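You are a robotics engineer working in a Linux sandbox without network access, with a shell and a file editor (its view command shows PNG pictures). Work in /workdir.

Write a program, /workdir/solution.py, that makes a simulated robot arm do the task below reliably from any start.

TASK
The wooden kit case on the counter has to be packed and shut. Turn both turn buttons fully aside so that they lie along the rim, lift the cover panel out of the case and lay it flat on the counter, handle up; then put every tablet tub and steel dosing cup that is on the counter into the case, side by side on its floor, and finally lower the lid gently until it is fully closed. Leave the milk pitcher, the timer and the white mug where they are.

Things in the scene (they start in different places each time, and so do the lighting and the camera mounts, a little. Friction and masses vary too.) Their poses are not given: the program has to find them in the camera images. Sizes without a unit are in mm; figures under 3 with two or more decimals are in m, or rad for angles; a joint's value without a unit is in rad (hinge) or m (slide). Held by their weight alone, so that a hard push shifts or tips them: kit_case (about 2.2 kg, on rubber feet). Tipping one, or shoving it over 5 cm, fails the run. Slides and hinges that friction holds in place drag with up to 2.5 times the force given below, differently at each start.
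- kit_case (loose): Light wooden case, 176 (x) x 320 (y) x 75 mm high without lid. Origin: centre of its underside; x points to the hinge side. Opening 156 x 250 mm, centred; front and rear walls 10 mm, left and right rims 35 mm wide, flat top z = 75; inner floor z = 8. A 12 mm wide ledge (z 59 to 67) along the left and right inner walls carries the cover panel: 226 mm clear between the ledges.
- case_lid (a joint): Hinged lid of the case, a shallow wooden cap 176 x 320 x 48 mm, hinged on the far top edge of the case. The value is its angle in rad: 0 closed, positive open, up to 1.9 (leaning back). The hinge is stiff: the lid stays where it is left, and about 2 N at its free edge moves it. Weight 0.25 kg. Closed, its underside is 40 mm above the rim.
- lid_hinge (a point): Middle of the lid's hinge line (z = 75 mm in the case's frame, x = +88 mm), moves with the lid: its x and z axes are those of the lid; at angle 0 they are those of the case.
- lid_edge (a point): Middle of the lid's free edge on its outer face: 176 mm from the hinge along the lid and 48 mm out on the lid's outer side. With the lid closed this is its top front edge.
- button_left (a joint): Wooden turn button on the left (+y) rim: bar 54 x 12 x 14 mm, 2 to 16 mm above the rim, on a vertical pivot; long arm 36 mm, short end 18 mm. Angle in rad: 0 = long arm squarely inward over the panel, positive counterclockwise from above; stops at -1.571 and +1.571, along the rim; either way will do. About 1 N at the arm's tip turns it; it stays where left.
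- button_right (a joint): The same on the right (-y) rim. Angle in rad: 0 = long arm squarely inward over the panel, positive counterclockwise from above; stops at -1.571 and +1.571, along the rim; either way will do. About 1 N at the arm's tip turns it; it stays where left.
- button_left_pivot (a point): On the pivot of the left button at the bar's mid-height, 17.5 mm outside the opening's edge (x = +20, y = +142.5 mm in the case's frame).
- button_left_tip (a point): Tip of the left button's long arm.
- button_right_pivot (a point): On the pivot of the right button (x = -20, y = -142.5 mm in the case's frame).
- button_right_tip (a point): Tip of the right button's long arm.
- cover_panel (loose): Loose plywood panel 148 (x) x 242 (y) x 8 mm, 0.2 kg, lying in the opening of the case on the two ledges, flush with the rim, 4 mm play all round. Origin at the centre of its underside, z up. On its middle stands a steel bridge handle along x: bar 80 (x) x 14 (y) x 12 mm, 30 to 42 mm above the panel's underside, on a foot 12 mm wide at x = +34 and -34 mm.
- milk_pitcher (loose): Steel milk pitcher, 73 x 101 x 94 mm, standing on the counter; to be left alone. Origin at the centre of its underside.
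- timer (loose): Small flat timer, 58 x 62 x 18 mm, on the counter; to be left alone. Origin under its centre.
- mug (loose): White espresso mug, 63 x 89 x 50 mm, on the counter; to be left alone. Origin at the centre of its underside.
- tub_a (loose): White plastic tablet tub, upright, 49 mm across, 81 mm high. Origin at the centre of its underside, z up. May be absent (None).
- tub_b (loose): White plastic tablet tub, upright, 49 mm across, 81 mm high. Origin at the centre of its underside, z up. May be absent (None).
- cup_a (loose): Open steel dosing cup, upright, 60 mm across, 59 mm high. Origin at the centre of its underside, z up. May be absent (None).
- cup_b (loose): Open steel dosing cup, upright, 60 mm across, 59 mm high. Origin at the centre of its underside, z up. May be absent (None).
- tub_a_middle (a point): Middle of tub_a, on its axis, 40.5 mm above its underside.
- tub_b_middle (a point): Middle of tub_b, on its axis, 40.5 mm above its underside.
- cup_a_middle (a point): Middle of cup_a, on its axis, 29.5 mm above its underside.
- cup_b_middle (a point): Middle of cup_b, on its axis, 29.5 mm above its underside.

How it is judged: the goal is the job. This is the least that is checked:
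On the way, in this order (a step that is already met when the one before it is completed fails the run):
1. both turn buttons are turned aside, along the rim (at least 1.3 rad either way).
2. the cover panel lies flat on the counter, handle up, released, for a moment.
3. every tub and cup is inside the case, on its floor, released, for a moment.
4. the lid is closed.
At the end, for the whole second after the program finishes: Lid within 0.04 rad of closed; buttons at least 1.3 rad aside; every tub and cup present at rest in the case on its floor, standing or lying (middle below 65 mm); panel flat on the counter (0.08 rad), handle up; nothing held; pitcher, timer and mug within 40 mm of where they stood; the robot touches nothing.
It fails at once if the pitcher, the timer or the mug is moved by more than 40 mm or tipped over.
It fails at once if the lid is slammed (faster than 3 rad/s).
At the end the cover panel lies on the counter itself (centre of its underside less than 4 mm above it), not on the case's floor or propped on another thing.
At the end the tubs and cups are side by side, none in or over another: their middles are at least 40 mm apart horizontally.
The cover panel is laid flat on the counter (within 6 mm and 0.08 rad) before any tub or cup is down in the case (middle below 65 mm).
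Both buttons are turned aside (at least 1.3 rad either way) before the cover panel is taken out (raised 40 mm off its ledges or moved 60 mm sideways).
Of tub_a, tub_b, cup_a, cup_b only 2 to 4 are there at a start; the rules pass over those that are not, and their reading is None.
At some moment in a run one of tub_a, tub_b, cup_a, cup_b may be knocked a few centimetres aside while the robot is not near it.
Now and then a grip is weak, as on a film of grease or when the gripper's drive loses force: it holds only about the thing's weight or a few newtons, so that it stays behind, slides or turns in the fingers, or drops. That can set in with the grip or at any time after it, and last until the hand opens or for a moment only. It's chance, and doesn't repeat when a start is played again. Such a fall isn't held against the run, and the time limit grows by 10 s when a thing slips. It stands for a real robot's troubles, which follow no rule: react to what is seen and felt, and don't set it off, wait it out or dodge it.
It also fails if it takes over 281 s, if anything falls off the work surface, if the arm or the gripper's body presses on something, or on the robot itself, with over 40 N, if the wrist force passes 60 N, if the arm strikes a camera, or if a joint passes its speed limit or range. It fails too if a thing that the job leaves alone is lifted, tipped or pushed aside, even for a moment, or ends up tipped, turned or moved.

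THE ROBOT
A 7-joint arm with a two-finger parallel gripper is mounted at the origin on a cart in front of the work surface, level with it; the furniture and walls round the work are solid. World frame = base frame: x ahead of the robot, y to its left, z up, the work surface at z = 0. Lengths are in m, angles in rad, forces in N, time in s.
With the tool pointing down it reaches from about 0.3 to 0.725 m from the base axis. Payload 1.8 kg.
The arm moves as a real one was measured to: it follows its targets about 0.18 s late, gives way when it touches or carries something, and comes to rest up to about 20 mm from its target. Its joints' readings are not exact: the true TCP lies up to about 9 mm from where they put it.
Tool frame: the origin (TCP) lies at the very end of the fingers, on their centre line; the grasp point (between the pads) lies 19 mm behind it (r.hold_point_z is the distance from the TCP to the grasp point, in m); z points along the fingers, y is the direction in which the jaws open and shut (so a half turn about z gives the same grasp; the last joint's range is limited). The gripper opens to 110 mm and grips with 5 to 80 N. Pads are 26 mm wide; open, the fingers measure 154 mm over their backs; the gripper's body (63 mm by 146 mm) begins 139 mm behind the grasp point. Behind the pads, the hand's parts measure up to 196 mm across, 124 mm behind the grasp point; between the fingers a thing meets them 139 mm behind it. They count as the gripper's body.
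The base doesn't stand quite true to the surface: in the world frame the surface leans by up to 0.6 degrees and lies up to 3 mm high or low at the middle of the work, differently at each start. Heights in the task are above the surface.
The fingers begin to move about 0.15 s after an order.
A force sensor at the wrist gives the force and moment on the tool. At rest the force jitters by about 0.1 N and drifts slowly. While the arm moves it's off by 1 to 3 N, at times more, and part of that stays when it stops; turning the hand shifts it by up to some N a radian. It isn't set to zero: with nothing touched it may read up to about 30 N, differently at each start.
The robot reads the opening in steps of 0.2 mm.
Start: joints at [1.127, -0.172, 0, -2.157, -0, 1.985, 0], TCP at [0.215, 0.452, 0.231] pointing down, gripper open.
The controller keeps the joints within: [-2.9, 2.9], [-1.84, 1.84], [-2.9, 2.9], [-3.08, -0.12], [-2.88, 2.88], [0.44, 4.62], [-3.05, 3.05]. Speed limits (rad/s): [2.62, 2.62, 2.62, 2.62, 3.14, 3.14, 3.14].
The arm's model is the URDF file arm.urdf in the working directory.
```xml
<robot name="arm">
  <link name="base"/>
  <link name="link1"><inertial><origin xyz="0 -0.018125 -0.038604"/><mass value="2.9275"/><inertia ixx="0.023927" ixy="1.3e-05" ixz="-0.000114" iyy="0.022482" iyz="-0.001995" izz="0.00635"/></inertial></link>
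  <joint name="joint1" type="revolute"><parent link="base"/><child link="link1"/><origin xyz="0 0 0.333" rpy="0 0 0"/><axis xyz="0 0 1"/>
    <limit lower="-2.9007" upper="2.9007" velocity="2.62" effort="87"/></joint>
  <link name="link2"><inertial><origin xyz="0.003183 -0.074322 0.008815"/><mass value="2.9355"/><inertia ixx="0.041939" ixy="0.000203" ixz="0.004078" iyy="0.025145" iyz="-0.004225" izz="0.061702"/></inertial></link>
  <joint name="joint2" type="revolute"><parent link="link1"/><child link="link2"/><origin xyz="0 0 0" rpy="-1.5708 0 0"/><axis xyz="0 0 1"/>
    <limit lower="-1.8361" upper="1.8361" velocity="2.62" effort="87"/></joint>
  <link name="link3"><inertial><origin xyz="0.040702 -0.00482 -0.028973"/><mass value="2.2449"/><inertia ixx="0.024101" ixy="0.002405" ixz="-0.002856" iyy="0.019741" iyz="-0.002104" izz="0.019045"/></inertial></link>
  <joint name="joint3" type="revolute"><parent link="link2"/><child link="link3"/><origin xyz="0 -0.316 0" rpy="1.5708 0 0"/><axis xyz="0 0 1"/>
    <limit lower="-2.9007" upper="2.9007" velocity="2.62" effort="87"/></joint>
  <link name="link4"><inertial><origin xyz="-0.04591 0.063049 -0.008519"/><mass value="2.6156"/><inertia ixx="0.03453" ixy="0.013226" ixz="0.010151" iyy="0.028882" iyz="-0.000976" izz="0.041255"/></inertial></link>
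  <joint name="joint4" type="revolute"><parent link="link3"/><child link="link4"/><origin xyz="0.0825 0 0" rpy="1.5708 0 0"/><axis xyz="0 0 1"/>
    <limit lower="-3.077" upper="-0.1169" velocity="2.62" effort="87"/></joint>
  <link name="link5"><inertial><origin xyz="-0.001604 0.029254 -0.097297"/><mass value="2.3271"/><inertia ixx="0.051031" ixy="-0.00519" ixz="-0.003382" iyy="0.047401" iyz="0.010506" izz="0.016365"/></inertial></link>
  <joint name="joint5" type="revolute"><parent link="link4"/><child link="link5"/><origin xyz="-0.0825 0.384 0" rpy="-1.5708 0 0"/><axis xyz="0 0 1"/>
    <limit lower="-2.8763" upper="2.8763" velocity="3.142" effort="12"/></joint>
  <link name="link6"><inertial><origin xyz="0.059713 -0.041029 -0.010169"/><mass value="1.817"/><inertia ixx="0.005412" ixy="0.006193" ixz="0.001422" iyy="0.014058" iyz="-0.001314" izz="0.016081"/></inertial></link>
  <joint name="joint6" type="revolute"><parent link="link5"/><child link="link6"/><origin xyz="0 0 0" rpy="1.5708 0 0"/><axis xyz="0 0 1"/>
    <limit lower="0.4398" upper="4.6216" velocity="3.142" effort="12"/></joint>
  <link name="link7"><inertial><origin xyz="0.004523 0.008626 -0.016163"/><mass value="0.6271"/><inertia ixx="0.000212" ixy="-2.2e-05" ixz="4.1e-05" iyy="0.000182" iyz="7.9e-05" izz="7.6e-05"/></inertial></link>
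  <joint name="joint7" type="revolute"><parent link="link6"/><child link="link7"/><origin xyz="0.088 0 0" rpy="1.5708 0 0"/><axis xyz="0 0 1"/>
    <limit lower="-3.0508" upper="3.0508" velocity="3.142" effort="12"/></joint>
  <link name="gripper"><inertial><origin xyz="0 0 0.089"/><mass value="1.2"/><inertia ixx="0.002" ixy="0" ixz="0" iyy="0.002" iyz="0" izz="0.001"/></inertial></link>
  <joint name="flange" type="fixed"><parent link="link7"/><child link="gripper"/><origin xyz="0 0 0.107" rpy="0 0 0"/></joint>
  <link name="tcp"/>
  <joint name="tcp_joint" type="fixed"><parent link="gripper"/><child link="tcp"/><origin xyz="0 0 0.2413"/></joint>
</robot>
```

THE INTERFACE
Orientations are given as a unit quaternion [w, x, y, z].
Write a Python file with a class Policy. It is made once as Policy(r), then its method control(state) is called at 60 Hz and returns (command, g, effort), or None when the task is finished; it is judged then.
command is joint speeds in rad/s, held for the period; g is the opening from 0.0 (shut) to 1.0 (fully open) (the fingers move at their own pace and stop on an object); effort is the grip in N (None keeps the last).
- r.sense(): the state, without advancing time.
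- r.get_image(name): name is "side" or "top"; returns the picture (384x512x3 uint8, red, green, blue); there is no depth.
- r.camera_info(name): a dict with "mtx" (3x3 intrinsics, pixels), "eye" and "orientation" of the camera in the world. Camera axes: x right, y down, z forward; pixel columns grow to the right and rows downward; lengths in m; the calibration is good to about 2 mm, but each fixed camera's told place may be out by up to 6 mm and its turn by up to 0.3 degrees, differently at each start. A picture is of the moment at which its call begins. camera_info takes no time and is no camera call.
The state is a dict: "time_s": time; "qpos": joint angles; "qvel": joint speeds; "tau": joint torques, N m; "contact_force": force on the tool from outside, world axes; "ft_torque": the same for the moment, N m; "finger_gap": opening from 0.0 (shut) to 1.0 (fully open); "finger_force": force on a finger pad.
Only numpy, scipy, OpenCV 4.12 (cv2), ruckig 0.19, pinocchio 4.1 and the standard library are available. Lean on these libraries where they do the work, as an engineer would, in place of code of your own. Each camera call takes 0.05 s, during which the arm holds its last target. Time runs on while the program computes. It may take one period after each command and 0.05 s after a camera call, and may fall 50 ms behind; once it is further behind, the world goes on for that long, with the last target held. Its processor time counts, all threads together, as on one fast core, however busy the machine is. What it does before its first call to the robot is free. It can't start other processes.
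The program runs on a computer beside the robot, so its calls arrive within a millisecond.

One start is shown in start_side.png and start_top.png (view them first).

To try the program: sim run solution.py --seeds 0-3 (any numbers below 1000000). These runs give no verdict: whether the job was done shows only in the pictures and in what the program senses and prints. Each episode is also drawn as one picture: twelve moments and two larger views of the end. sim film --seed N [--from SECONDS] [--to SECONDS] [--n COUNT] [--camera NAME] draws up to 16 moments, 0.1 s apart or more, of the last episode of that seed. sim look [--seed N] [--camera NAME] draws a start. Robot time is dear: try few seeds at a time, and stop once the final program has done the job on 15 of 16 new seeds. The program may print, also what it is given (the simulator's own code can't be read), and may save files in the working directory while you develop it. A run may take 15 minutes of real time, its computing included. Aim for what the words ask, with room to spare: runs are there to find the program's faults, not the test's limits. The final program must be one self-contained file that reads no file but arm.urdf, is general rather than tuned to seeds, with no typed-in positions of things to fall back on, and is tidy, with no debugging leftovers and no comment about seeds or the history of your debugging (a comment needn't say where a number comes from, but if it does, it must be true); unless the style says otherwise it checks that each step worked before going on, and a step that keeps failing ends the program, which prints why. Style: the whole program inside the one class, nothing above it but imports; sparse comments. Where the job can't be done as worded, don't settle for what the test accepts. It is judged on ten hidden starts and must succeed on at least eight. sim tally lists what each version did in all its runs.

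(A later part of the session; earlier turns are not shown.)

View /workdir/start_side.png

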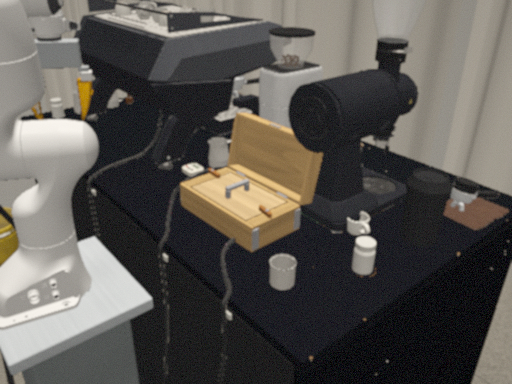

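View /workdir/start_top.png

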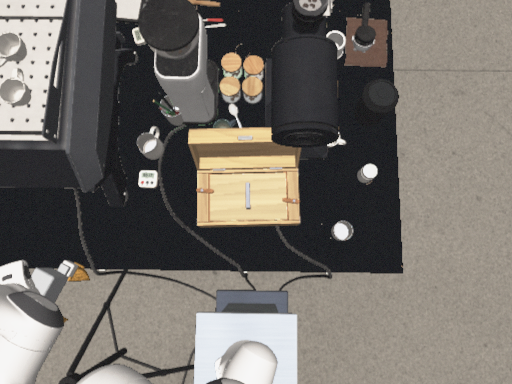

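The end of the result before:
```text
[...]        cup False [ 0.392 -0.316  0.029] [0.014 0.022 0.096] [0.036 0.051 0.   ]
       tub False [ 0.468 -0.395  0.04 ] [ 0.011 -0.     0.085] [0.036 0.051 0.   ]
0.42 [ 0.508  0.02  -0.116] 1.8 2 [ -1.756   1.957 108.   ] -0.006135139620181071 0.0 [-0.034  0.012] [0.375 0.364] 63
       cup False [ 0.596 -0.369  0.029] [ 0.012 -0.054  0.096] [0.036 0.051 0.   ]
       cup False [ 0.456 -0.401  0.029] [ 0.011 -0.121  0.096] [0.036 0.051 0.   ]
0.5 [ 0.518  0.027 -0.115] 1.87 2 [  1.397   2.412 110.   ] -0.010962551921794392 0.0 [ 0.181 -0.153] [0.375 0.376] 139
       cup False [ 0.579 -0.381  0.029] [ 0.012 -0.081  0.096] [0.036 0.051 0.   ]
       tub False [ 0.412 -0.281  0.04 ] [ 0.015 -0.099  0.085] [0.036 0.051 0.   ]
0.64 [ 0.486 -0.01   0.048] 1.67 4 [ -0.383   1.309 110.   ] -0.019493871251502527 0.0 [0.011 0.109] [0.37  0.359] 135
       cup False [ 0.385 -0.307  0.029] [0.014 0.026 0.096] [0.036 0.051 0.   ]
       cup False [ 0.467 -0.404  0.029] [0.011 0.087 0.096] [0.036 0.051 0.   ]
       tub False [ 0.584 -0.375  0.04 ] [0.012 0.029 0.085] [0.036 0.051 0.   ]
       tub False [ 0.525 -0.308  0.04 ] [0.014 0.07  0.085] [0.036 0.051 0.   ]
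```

```bash
cd /workdir; cat > wrap.txt <<'E'

import pickle
Base=Policy
class Policy(Base):
    def __init__(s,r):
        super().__init__(r); s.L=[]; s.n=0; s.id=None; s.raw={}
        np.set_printoptions(precision=3,suppress=True,linewidth=200)
    def p(s,*a): print(f"{s.state['time_s']:.1f}",*a)
    def control(s,st):
        if s.id is None: s.id='%05d'%int(abs(s.r.camera_info('top')['eye'][0])*1e7%1e5); print('id',s.id)
        o=super().control(st)
        s.L.append(np.r_[st['time_s'],s.pose,s.where(),st['contact_force'],s.gap(),st['finger_force'],s.past[0]-st['qpos'],s.trim,s.where()-np.linalg.solve(s.to_arm,np.r_[s.forward(s.past[0])[0],1])[:3]])
        if o is None: np.save(f'data/log{s.id}.npy',np.float32(s.L))
        return o
    def look(s):
        try: super().look()
        finally:
            for c in('top','side'): cv2.imwrite(f'data/i{s.id}_{s.n}_{c}.png',cv2.resize(s.img[c],None,fx=.5,fy=.5,interpolation=cv2.INTER_AREA)[...,::-1])
            if s.n==0: pickle.dump({c:s.r.camera_info(c) for c in('top','side')},open(f'data/info{s.id}.pkl','wb'))
        s.p('look',s.n,s.case,'lid %.3f'%s.lid,'btn %.2f %.2f'%(s.button_angle(1),s.button_angle(-1)),'h',s.handle,'|',
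            '; '.join(f"{t['kind']}{'-LYING' if t['lying'] else ''} b{t['base']} {(s.to_case(t['middle']) if t['base'] else t['middle'])[:2]} {t['fit']:.2f}" for t in s.things)); s.n+=1
    def reframe(s,c):
        super().reframe(c); s.p('frame',(s.to_arm@np.r_[s.case[:2],0,1])[:3]-np.r_[s.case[:2],0],'twist %.4f slope %.4f'%(s.to_arm[1,0],s.to_arm[2,1]))
    def touch(s,*a,**k):
        o=yield from super().touch(*a,**k)
        if VERB: s.p('  touch',o,(s.to_case(s.where())*1e3).round(1),'gap %.1f'%(s.gap()*1e3))
        return o
    def plan_slot(s,*a):
        o=super().plan_slot(*a); s.p('  slot',s.to_case(o)[:2],a[0]['kind'],'yaw %.2f'%a[1]); return o
E
cat > mk.sh <<'E'
(cat solution.py; echo "VERB=${1:-1}"; cat wrap.txt) > dev.py
E
sh mk.sh; time sim run dev.py --seeds 0
```

```text
seed 0: ran (190.73 s, 2.4 s of it while the program computed)
  peaks (forces smoothed over 0.04 s; joint_speed as a share of its limit): {'wrist_N': 19.46, 'joint_speed': 0.41}
  printed:
    [ WARN:0@4.102] global loadsave.cpp:1063 imwrite_ Unsupported depth image for selected encoder is fallbacked to CV_8U.
    id 27418
    0.0 look 0 [ 0.507 -0.002 -0.146] lid 1.776 btn 0.28 0.21 h [ 0.508 -0.001  0.108 -0.148  0.   ] | cup b0.0 [ 0.517 -0.316] 0.97; cup b0.0 [ 0.594 -0.374] 0.92; tub b0.0 [ 0.388 -0.29 ] 1.00; tub b0.0 [ 0.453 -0.385] 1.00
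    6.5   touch True [-31.2  70.1  82.6] gap 0.5
    10.8   touch True [-30.  -69.8  82.6] gap 0.5
    11.8 frame [0.    0.    0.005] twist 0.0000 slope -0.0001
    16.4   touch True [ -98.9 -109.6   58.8] gap 0.5
    22.1   touch True [-98.2 108.9  59.1] gap 0.5
    28.2   touch True [-48.9 173.   61.1] gap 0.5
    29.2 frame [ 0.002 -0.001  0.005] twist -0.0033 slope -0.0001
    37.0   touch True [ -2.4 128.8  79.8] gap 0.5
    45.4   touch True [ -40.6 -132.8   81.3] gap 0.5
    50.2 look 1 [ 0.507 -0.002 -0.147] lid 1.776 btn -1.62 1.52 h [ 0.508 -0.001  0.108 -0.148  0.   ] | cup b0.0 [ 0.517 -0.316] 0.95; cup b0.0 [ 0.594 -0.374] 0.93; tub b0.0 [ 0.32  -0.279] 1.00; tub b0.0 [ 0.453 -0.385] 1.00
    56.0   touch False [ 1.7  1.6 80.7] gap 49.9
    64.8   touch True [-184.5  348.8   14.1] gap 11.2
    68.6 look 2 [ 0.507 -0.002 -0.147] lid 1.776 btn -1.61 1.53 h [ 0.378  0.367  0.046 -0.014  0.   ] | cup b0.0 [ 0.517 -0.316] 0.97; cup b0.0 [ 0.594 -0.374] 0.92; tub b0.0 [ 0.32  -0.279] 1.00; tub b0.0 [ 0.453 -0.385] 1.00
    68.6   slot [0.036 0.051] tub yaw -0.12
    75.2   touch False [-139.3 -303.6   24.8] gap 84.9
    83.8   touch True [39.9 51.6 34.4] gap 46.3
    88.6 look 3 [ 0.507 -0.002 -0.147] lid 1.777 btn -1.61 1.53 h [ 0.378  0.367  0.046 -0.013  0.   ] | cup b0.0 [ 0.517 -0.317] 0.97; cup b0.0 [ 0.594 -0.374] 0.92; tub b0.0 [ 0.453 -0.385] 1.00; tub b0.008 [0.041 0.054] 0.63
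    88.6   slot [-0.036  0.051] cup yaw -0.15
    95.5   touch False [  61.1 -309.9   25.8] gap 95.9
    104.2   touch True [-31.3  51.3  31.4] gap 56.2
    109.0 look 4 [ 0.507 -0.002 -0.146] lid 1.776 btn -1.62 1.52 h [ 0.378  0.367  0.046 -0.014  0.   ] | cup b0.0 [ 0.594 -0.374] 0.92; tub b0.008 [-0.033  0.051] 0.73; tub b0.0 [ 0.453 -0.385] 1.00; tub b0.008 [0.036 0.053] 0.67
    109.0   slot [ 0.036 -0.053] cup yaw -0.16
    115.9   touch False [ 145.4 -355.7   26. ] gap 95.9
    123.6   touch True [ 40.8 -53.1  32.2] gap 55.7
    128.7 look 5 [ 0.507 -0.002 -0.147] lid 1.776 btn -1.62 1.53 h [ 0.378  0.367  0.046 -0.014  0.   ] | cup b0.008 [-0.03   0.054] 0.56; cup b0.008 [ 0.041 -0.053] 0.49; tub b0.0 [ 0.453 -0.385] 1.00; tub b0.008 [0.036 0.052] 0.67
    128.7   slot [-0.036 -0.053] tub yaw -0.10
    135.5   touch False [   7.4 -387.4   25.6] gap 84.9
    143.2   touch True [-31. -53.  30.] gap 45.5
    148.2 look 6 [ 0.507 -0.002 -0.146] lid 1.776 btn -1.61 1.53 h [ 0.378  0.367  0.046 -0.014  0.   ] | cup b0.008 [-0.03   0.054] 0.56; cup b0.008 [ 0.041 -0.053] 0.49; tub b0.008 [-0.032 -0.051] 0.62; tub b0.008 [0.036 0.052] 0.67
    162.9   touch True [-40.2  79.6 123.4] gap 0.5
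    166.5 look 7 [ 0.507 -0.003 -0.148] lid 0.054 btn -1.77 -0.32 h [ 0.378  0.367  0.046 -0.013  0.   ] | 
    174.2   touch True [-37.   79.9 123.9] gap 0.5
    177.8 look 8 [ 0.507 -0.003 -0.148] lid 0.054 btn -1.07 -0.34 h [ 0.378  0.367  0.046 -0.014  0.   ] | 
    185.5   touch True [-37.   79.9 123.8] gap 0.5
    189.1 look 9 [ 0.507 -0.003 -0.148] lid 0.055 btn -1.09 -0.31 h [ 0.378  0.367  0.046 -0.015  0.   ] | 
    Stopped: closing the lid keeps failing: the pictures do not show it done
seed 0 drawn, picture: /workdir/pics/film_28_0.png
1 run

real	3m36.115s
user	0m0.040s
sys	0m0.004s
```

View /workdir/pics/film_28_0.png

```bash
cd /workdir; cat > show.py <<'E'
import sys,cv2,numpy as np
i=sys.argv[1];T=[]
for n in sys.argv[2:]:
    T.append(np.vstack([cv2.resize(cv2.imread(f'data/i{i}_{n}_top.png')[115:285,130:410],None,fx=3,fy=3,interpolation=cv2.INTER_CUBIC),cv2.resize(cv2.imread(f'data/i{i}_{n}_side.png')[130:320,110:390],None,fx=3,fy=3,interpolation=cv2.INTER_CUBIC)]))
cv2.imwrite('pics/a.png',np.hstack(T))
E
python3 show.py 27418 6 7
cat > lg.py <<'E'
import sys,numpy as np
L=np.load(f'data/log{sys.argv[1]}.npy');a,b,k=float(sys.argv[2]),float(sys.argv[3]),int(sys.argv[4])
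np.set_printoptions(precision=1,suppress=True,linewidth=220)
for r in L[(L[:,0]>a)&(L[:,0]<b)][::k]: print('%.2f'%r[0],r[6:9]*1e3,'e',r[28:31]*1e3,'F',r[9:12]-L[0,9:12],'g %.1f %.1f'%(r[12]*1e3,r[13]))
E
python3 lg.py 27418 29 47 15; python3 lg.py 27418 150 164 20
```

View /workdir/pics/a.png

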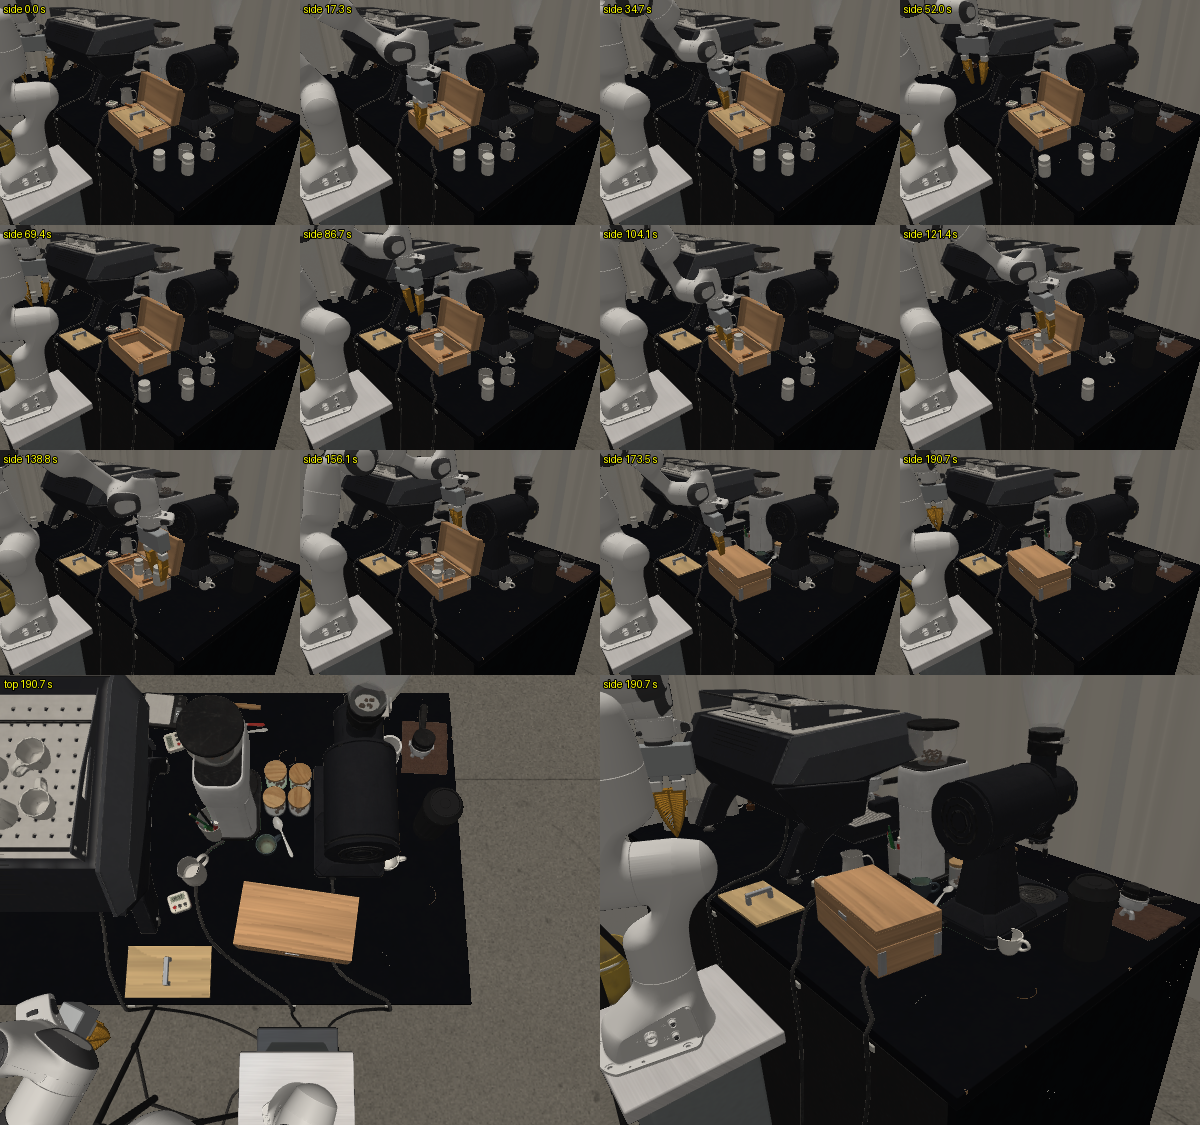

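```text
29.02 [479.5 202.6 110.4] e [-7.5 -1.1 -4.6] F [-0.5  0.2 -0.3] g 0.5 0.0
29.27 [484.2 205.9 117.2] e [0.4 1.7 2.2] F [-0.3 -0.2  0.7] g 0.5 0.0
29.52 [487.3 199.6 116.5] e [-0.  -1.   0.8] F [-1.9  3.2 -0.4] g 0.5 0.0
29.77 [501.5 182.  113.6] e [-0.2 -4.1 -5. ] F [-0.6  1.1  0.6] g 0.5 0.0
30.02 [518.7 169.9 118.6] e [-0.6  1.6 -3.6] F [ 0.4  0.5 -0.6] g 0.5 0.0
30.27 [535.9 148.  122.7] e [-1.1 -2.5 -3. ] F [ 1.7  0.5 -0.7] g 0.5 0.0
30.52 [552.2 134.4 127.6] e [-2.3  1.7 -1.7] F [ 0.9 -0.8  0.8] g 0.5 0.0
30.77 [572.5 114.8 135.8] e [ 0.8 -0.4  3. ] F [-0.2  0.5  0.4] g 0.5 0.0
31.02 [582.1 104.4 136.1] e [ 0.4 -0.8  1.3] F [ 1.3 -1.3  0.5] g 0.5 0.0
31.27 [582.4 105.5 132.6] e [-0.2  1.2 -2.4] F [ 1.6 -0.7 -1. ] g 0.5 0.0
31.52 [584.9 105.5 134.6] e [2.3 1.3 1.2] F [ 1.5 -1.2  3. ] g 0.5 0.0
31.77 [570.4 102.  103.4] e [-12.2  -2.2 -12.4] F [ 0.5 -0.3 -1.4] g 0.5 0.0
32.02 [580.6 104.5  96.2] e [-2.   0.3  0.4] F [ 1.2 -1.1  1.2] g 0.5 0.0
32.27 [585.6 105.1  83. ] e [3.  0.9 1.9] F [ 2.  -1.8 -0.6] g 0.5 0.0
32.52 [586.  105.5  79.5] e [ 3.4  1.2 -1.3] F [ 1.5 -1.3  1. ] g 0.5 0.3
32.77 [584.6 105.1  84.6] e [6.7 0.4 3.8] F [ 2.2 -1.5  0.9] g 0.5 0.0
33.02 [569.1 109.   87.9] e [0.4 3.2 7. ] F [ 3.2 -2.2  1.4] g 0.5 1.5
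33.27 [563.9 108.5  83.1] e [3.5 1.6 2.2] F [ 4.6 -1.9  2.2] g 0.5 1.3
33.52 [557.1 107.9  82.7] e [ 4.1 -0.1  1.8] F [ 4.2 -1.4  2.2] g 0.5 1.7
33.77 [545.5 107.7  81.6] e [-0.7 -1.3  0.7] F [ 4.8 -2.7  1.8] g 0.5 1.5
34.02 [539.6 109.   80.6] e [-0.7 -1.1 -0.2] F [ 3.3 -3.1  2.7] g 0.5 1.3
34.27 [534.3 110.8  80.1] e [-0.9 -0.3 -0.7] F [ 3.3 -3.4  1.4] g 0.5 1.2
34.52 [528.1 111.1  79.5] e [-2.9 -1.  -1.3] F [ 2.3 -2.9  1.7] g 0.5 1.0
34.77 [526.1 113.   79.9] e [-1.4 -0.2 -0.9] F [ 2.2 -2.9  1.3] g 0.5 0.9
35.02 [524.3 114.2  80.3] e [-0.6 -0.1 -0.5] F [ 2.1 -3.1  0.2] g 0.5 0.8
35.27 [522.8 114.9  80.8] e [-0.7 -0.1 -0.1] F [ 1.8 -3.3  0.8] g 0.5 0.8
35.52 [522.8 114.9  80.8] e [-0.6 -0.1 -0. ] F [ 1.7 -3.3  0.6] g 0.5 0.8
35.77 [522.6 116.2  80.8] e [-1.1 -0.7 -0. ] F [ 1.4 -3.7  0.4] g 0.5 1.0
36.02 [522.  119.3  80.5] e [-2.1 -0.5 -0.3] F [-0.5 -4.3  3.4] g 0.5 1.9
36.27 [522.7 122.3  80. ] e [-1.8 -0.5 -0.8] F [-1.2 -3.9  2.7] g 0.5 1.8
36.52 [523.4 124.7  79.7] e [-1.6 -1.  -1.2] F [-1.2 -4.7  2.9] g 0.5 2.4
36.77 [523.4 125.1  79.8] e [-2.  -3.7 -1. ] F [-2.2 -6.8  2.7] g 0.5 3.2
37.02 [523.5 125.5  79.9] e [0.  0.1 0. ] F [ -2.7 -10.3   3.2] g 0.5 4.9
37.27 [527.1 122.3  83. ] e [3.8 3.5 0.5] F [ 2.3 -1.   1.3] g 0.5 0.0
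37.52 [522.  110.5  82.9] e [-1.2 -2.5 -1.9] F [ 1.3 -2.9 -0.4] g 0.5 0.0
37.77 [521.3 113.1  84.4] e [-1.8  0.1 -0.6] F [ 1.  -1.9 -0.1] g 0.5 0.0
38.02 [541.2 118.1 114.6] e [18.1  5.  11.7] F [ 1.8 -0.2  1. ] g 0.5 0.0
38.27 [522.  114.8 136.6] e [-1.1  1.8  4.9] F [ 0.5 -0.6  1.2] g 0.5 0.0
38.52 [516.1 114.7 130.8] e [-7.   1.7 -4.2] F [ 0.9 -1.7 -0.1] g 0.5 0.0
38.77 [523.8 113.4 137.5] e [0.8 1.9 2.5] F [2.7 0.1 1.1] g 0.5 0.0
39.02 [517.7  75.2 123.7] e [ -1.8  -3.2 -11.3] F [ 2.2 -0.1 -1.7] g 0.5 0.0
39.27 [518.2   5.3 139.4] e [ 6.1 -2.   4.4] F [ 1.6 -0.9 -0.7] g 0.5 0.0
39.52 [500.7 -67.1 134.3] e [-3.8 -0.6 -0.7] F [-0.5 -1.9 -0.8] g 0.5 0.0
39.77 [ 500.6 -115.6  134.9] e [ 1.  -2.1 -0.1] F [ 0.9 -4.   0.5] g 0.5 0.0
40.02 [ 501.6 -117.1  134.1] e [ 2.6  1.8 -0.9] F [ 1.4 -0.9 -0.1] g 0.5 0.0
40.27 [ 500.4 -118.9  133.5] e [ 1.3  0.  -0.8] F [ 1.4 -1.3  1.3] g 0.5 0.0
40.52 [ 483.8 -115.5  108.6] e [-15.2   3.5  -9.9] F [ 0.8 -1.7 -0.2] g 0.5 0.0
40.77 [ 496.6 -118.8   97.2] e [-2.5  0.2 -1.3] F [ 1.7 -1.4  0.6] g 0.5 0.0
41.02 [ 501.2 -119.5   83. ] e [ 2.1 -0.5  1.1] F [ 1.5 -1.7 -0.8] g 0.5 0.0
41.27 [ 502.  -119.8   80. ] e [ 3.  -0.8 -0.8] F [ 1.7 -1.6  0.4] g 0.5 0.0
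41.52 [ 500.5 -119.4   82. ] e [ 4.8 -1.1  1.1] F [ 1.5 -1.6 -0.7] g 0.5 0.0
41.77 [ 490.7 -116.9   88.6] e [ 4.  -0.3  7.8] F [ 1.  -0.8  1.4] g 0.5 0.0
42.02 [ 482.4 -114.7   83.7] e [3.9 0.5 2.8] F [ 3.8 -1.5  0.8] g 0.5 0.9
42.27 [ 475.7 -114.5   83.2] e [ 4.4 -0.3  2.4] F [ 5.4 -2.3  2.6] g 0.5 1.7
42.52 [ 463.9 -112.4   81.8] e [-1.1  1.1  1. ] F [ 3.  -0.6  2.5] g 0.5 1.5
42.77 [ 458.  -110.8   79.8] e [-1.6  2.3 -1. ] F [3.1 0.3 1.8] g 0.5 1.2
43.02 [ 454.7 -112.    79.8] e [-0.5  1.  -1. ] F [3.  0.3 1.2] g 0.5 0.9
43.27 [ 450.5 -112.1   80.5] e [-1.1  1.1 -0.3] F [2.7 0.2 1.4] g 0.5 1.0
43.52 [ 448.7 -112.9   80.7] e [-0.6  0.7 -0.2] F [2.4 0.8 1.1] g 0.5 1.2
43.77 [ 448.7 -113.    80.6] e [-0.6  0.6 -0.2] F [2.1 0.9 1.4] g 0.5 1.2
44.02 [ 448.4 -114.1   80.6] e [-0.7  1.2 -0.2] F [0.9 1.8 1.9] g 0.5 1.8
44.27 [ 447.6 -116.    80.4] e [-1.   2.3 -0.4] F [-1.   3.7  2.8] g 0.5 2.8
44.52 [ 446.3 -121.1   80.4] e [-1.9  0.2 -0.4] F [0.2 2.9 2.4] g 0.5 2.2
44.77 [ 447.1 -125.5   81.6] e [-0.6 -1.3  0.8] F [-0.2  1.7  1.2] g 0.5 1.6
45.02 [ 447.9 -126.9   81.4] e [0.6 0.3 0.6] F [-0.1  2.   3.8] g 0.5 2.2
45.27 [ 447.7 -127.5   81.3] e [0.9 2.6 0.5] F [-0.2  5.2  4. ] g 0.5 3.8
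45.52 [ 447.6 -127.9   81.3] e [-0.  -0.1 -0. ] F [0.2 8.4 4.7] g 0.5 5.7
45.77 [ 448.8 -125.7   81.8] e [ 0.2 -5.9 -1.2] F [ 1.  -1.7  0.6] g 0.5 0.0
46.02 [ 447.3 -111.9   79.6] e [-2.2 -0.3 -5.3] F [ 1.8 -0.8 -0.4] g 0.5 0.0
46.27 [ 450.3 -111.8   85.5] e [ 0.7 -0.2  0.6] F [ 1.7 -1.7  0.4] g 0.5 0.0
46.52 [ 460.1 -114.6  105.4] e [10.5 -3.   6.7] F [ 2.4  0.2 -1.6] g 0.5 0.0
46.77 [ 450.9 -113.6  137.7] e [ 1.4 -1.9  8.3] F [ 0.3 -0.8  3.4] g 0.5 0.0
150.01 [357.5 274.4 281.4] e [-0.6 -0.6  2. ] F [-0.5  0.4  0.5] g 0.5 0.0
150.34 [399.8 191.9 283.4] e [ 0.1 -1.8 -2.1] F [ 0.4 -2.4 -0.2] g 0.5 0.0
150.68 [434.6 122.4 286.6] e [-2.1  0.5 -0.6] F [ 0.8 -2.1  2.3] g 0.5 0.0
151.01 [461.   89.6 289.4] e [3.5 1.4 2.1] F [ 1.7 -1.9  1.6] g 0.5 0.0
151.34 [462.3  87.2 288.5] e [2.9 1.7 1.2] F [ 1.5 -1.8  0.5] g 0.5 0.0
151.68 [465.8  85.  286. ] e [-3.9  1.  -1.3] F [-1.4  0.4 -0.3] g 0.5 0.0
152.01 [533.   72.8 287.9] e [ 2.4 -2.3  0.6] F [ 1.8 -1.1  0.1] g 0.5 0.0
152.34 [595.3  66.5 283.6] e [-1.2  1.2 -3.7] F [ 1.   0.2 -1. ] g 0.5 0.0
152.68 [662.1  54.2 288.4] e [-0.4 -1.4  1.1] F [ 3.  -2.5  0.7] g 0.5 0.0
153.01 [710.6  48.5 282.3] e [-1.2  0.2 -5. ] F [ 2.4 -1.9 -0.7] g 0.5 0.0
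153.34 [713.9  47.1 290.5] e [-0.2 -0.9  3.2] F [ 0.9 -1.1  0.6] g 0.5 0.0
153.68 [710.4  47.2 265.4] e [ -3.7  -0.8 -10.6] F [ 0.3 -1.2 -1.7] g 0.5 0.0
154.01 [718.4  48.4 275.6] e [4.3 0.4 2.7] F [ 1.4 -0.9  1.8] g 0.5 0.0
154.34 [708.7  48.  256.5] e [-7.8  0.4 -4.1] F [ 0.5 -0.6 -1.9] g 0.5 0.0
154.68 [722.1  47.4 235.8] e [0.3 0.6 1.3] F [ 1.3 -0.9  0.7] g 0.5 0.0
155.01 [726.4  47.5 207.4] e [-0.6  1.4 -1. ] F [ 1.2 -1.5  0.1] g 0.5 0.0
155.34 [732.6  44.7 196.8] e [ 2.7 -1.   2.3] F [ 1.6 -1.7  0.2] g 0.5 0.0
155.68 [731.7  44.6 197.1] e [ 3.6 -1.3  1.4] F [ 2.9 -0.7 -2.3] g 0.5 0.0
156.01 [713.4  53.5 216. ] e [ 1.6  5.1 10. ] F [0.5 0.1 2.1] g 0.5 0.0
156.34 [700.   53.3 214.3] e [ 6.3  2.3 -0.5] F [ 5.9 -0.9 -2. ] g 0.5 1.7
156.68 [674.5  55.8 224.2] e [-0.3  2.   2.7] F [ 7.1  1.1 -0.1] g 0.5 2.1
157.01 [658.2  58.2 227.9] e [3.  1.5 1.9] F [6.8 1.9 2.6] g 0.5 2.6
157.34 [635.4  61.1 230.8] e [-0.2  1.6  2.5] F [5.2 1.4 2.1] g 0.5 2.5
157.68 [620.1  61.7 230.5] e [ 1.2 -0.3  1.1] F [6.9 1.  5. ] g 0.5 2.8
158.01 [601.1  64.3 229.1] e [-1.2 -0.1  0.6] F [5.6 1.3 5.3] g 0.5 2.8
158.34 [585.   66.7 226.1] e [-0.8 -0.2  0.3] F [4.4 1.2 5.6] g 0.5 2.8
158.68 [568.   69.2 221. ] e [-1.8 -0.  -0.2] F [5.  0.8 7.3] g 0.5 2.7
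159.01 [552.7  71.6 214.5] e [-1.6  0.  -0.4] F [3.4 2.1 6.4] g 0.5 2.7
159.34 [537.7  73.9 206. ] e [-1.9  0.2 -0.8] F [2.2 1.3 6.3] g 0.5 2.6
159.68 [524.3  75.7 196.2] e [-1.6 -0.  -0.9] F [ 3.1 -0.4  4.3] g 0.5 2.0
160.01 [512.   76.9 184.5] e [-1.4 -0.6 -1.5] F [2.  0.3 4.9] g 0.5 2.2
160.34 [500.8  78.9 172.3] e [-1.3 -0.3 -1.3] F [1.6 0.2 5.1] g 0.5 2.1
160.68 [491.3  80.6 159.2] e [-1.  -0.1 -0.8] F [1.3 0.8 4.6] g 0.5 2.0
161.01 [482.7  82.1 144.5] e [-1.3  0.2 -0.8] F [1.7 0.4 5.2] g 0.5 1.9
161.34 [480.   82.5 138.8] e [-1.4  0.2 -1. ] F [1.3 1.  3.8] g 0.5 1.7
161.68 [479.1  82.3 136.5] e [-2.3  0.  -1.4] F [0.9 2.  4.7] g 0.5 1.9
162.01 [478.   82.4 129.7] e [-3.4  0.1 -3.1] F [-2.1  1.4  5.6] g 0.5 2.3
162.34 [478.5  82.  127.5] e [-2.9 -0.3 -0.4] F [-3.1  1.5  5.1] g 0.5 2.5
162.68 [478.7  82.  124.2] e [-2.7 -0.3  1.3] F [-5.8  1.3  9.6] g 0.5 4.6
163.01 [479.   82.2 123.1] e [ 0.1  0.  -0.3] F [-10.4   1.2  15.6] g 0.5 8.1
163.34 [502.8  82.6 161.8] e [23.8  0.4 12.5] F [3.3 1.1 1.8] g 0.5 0.0
163.68 [475.2  79.7 179.5] e [-3.7 -2.5 -3.4] F [ 1.2 -0.8  0.2] g 0.5 0.0
```

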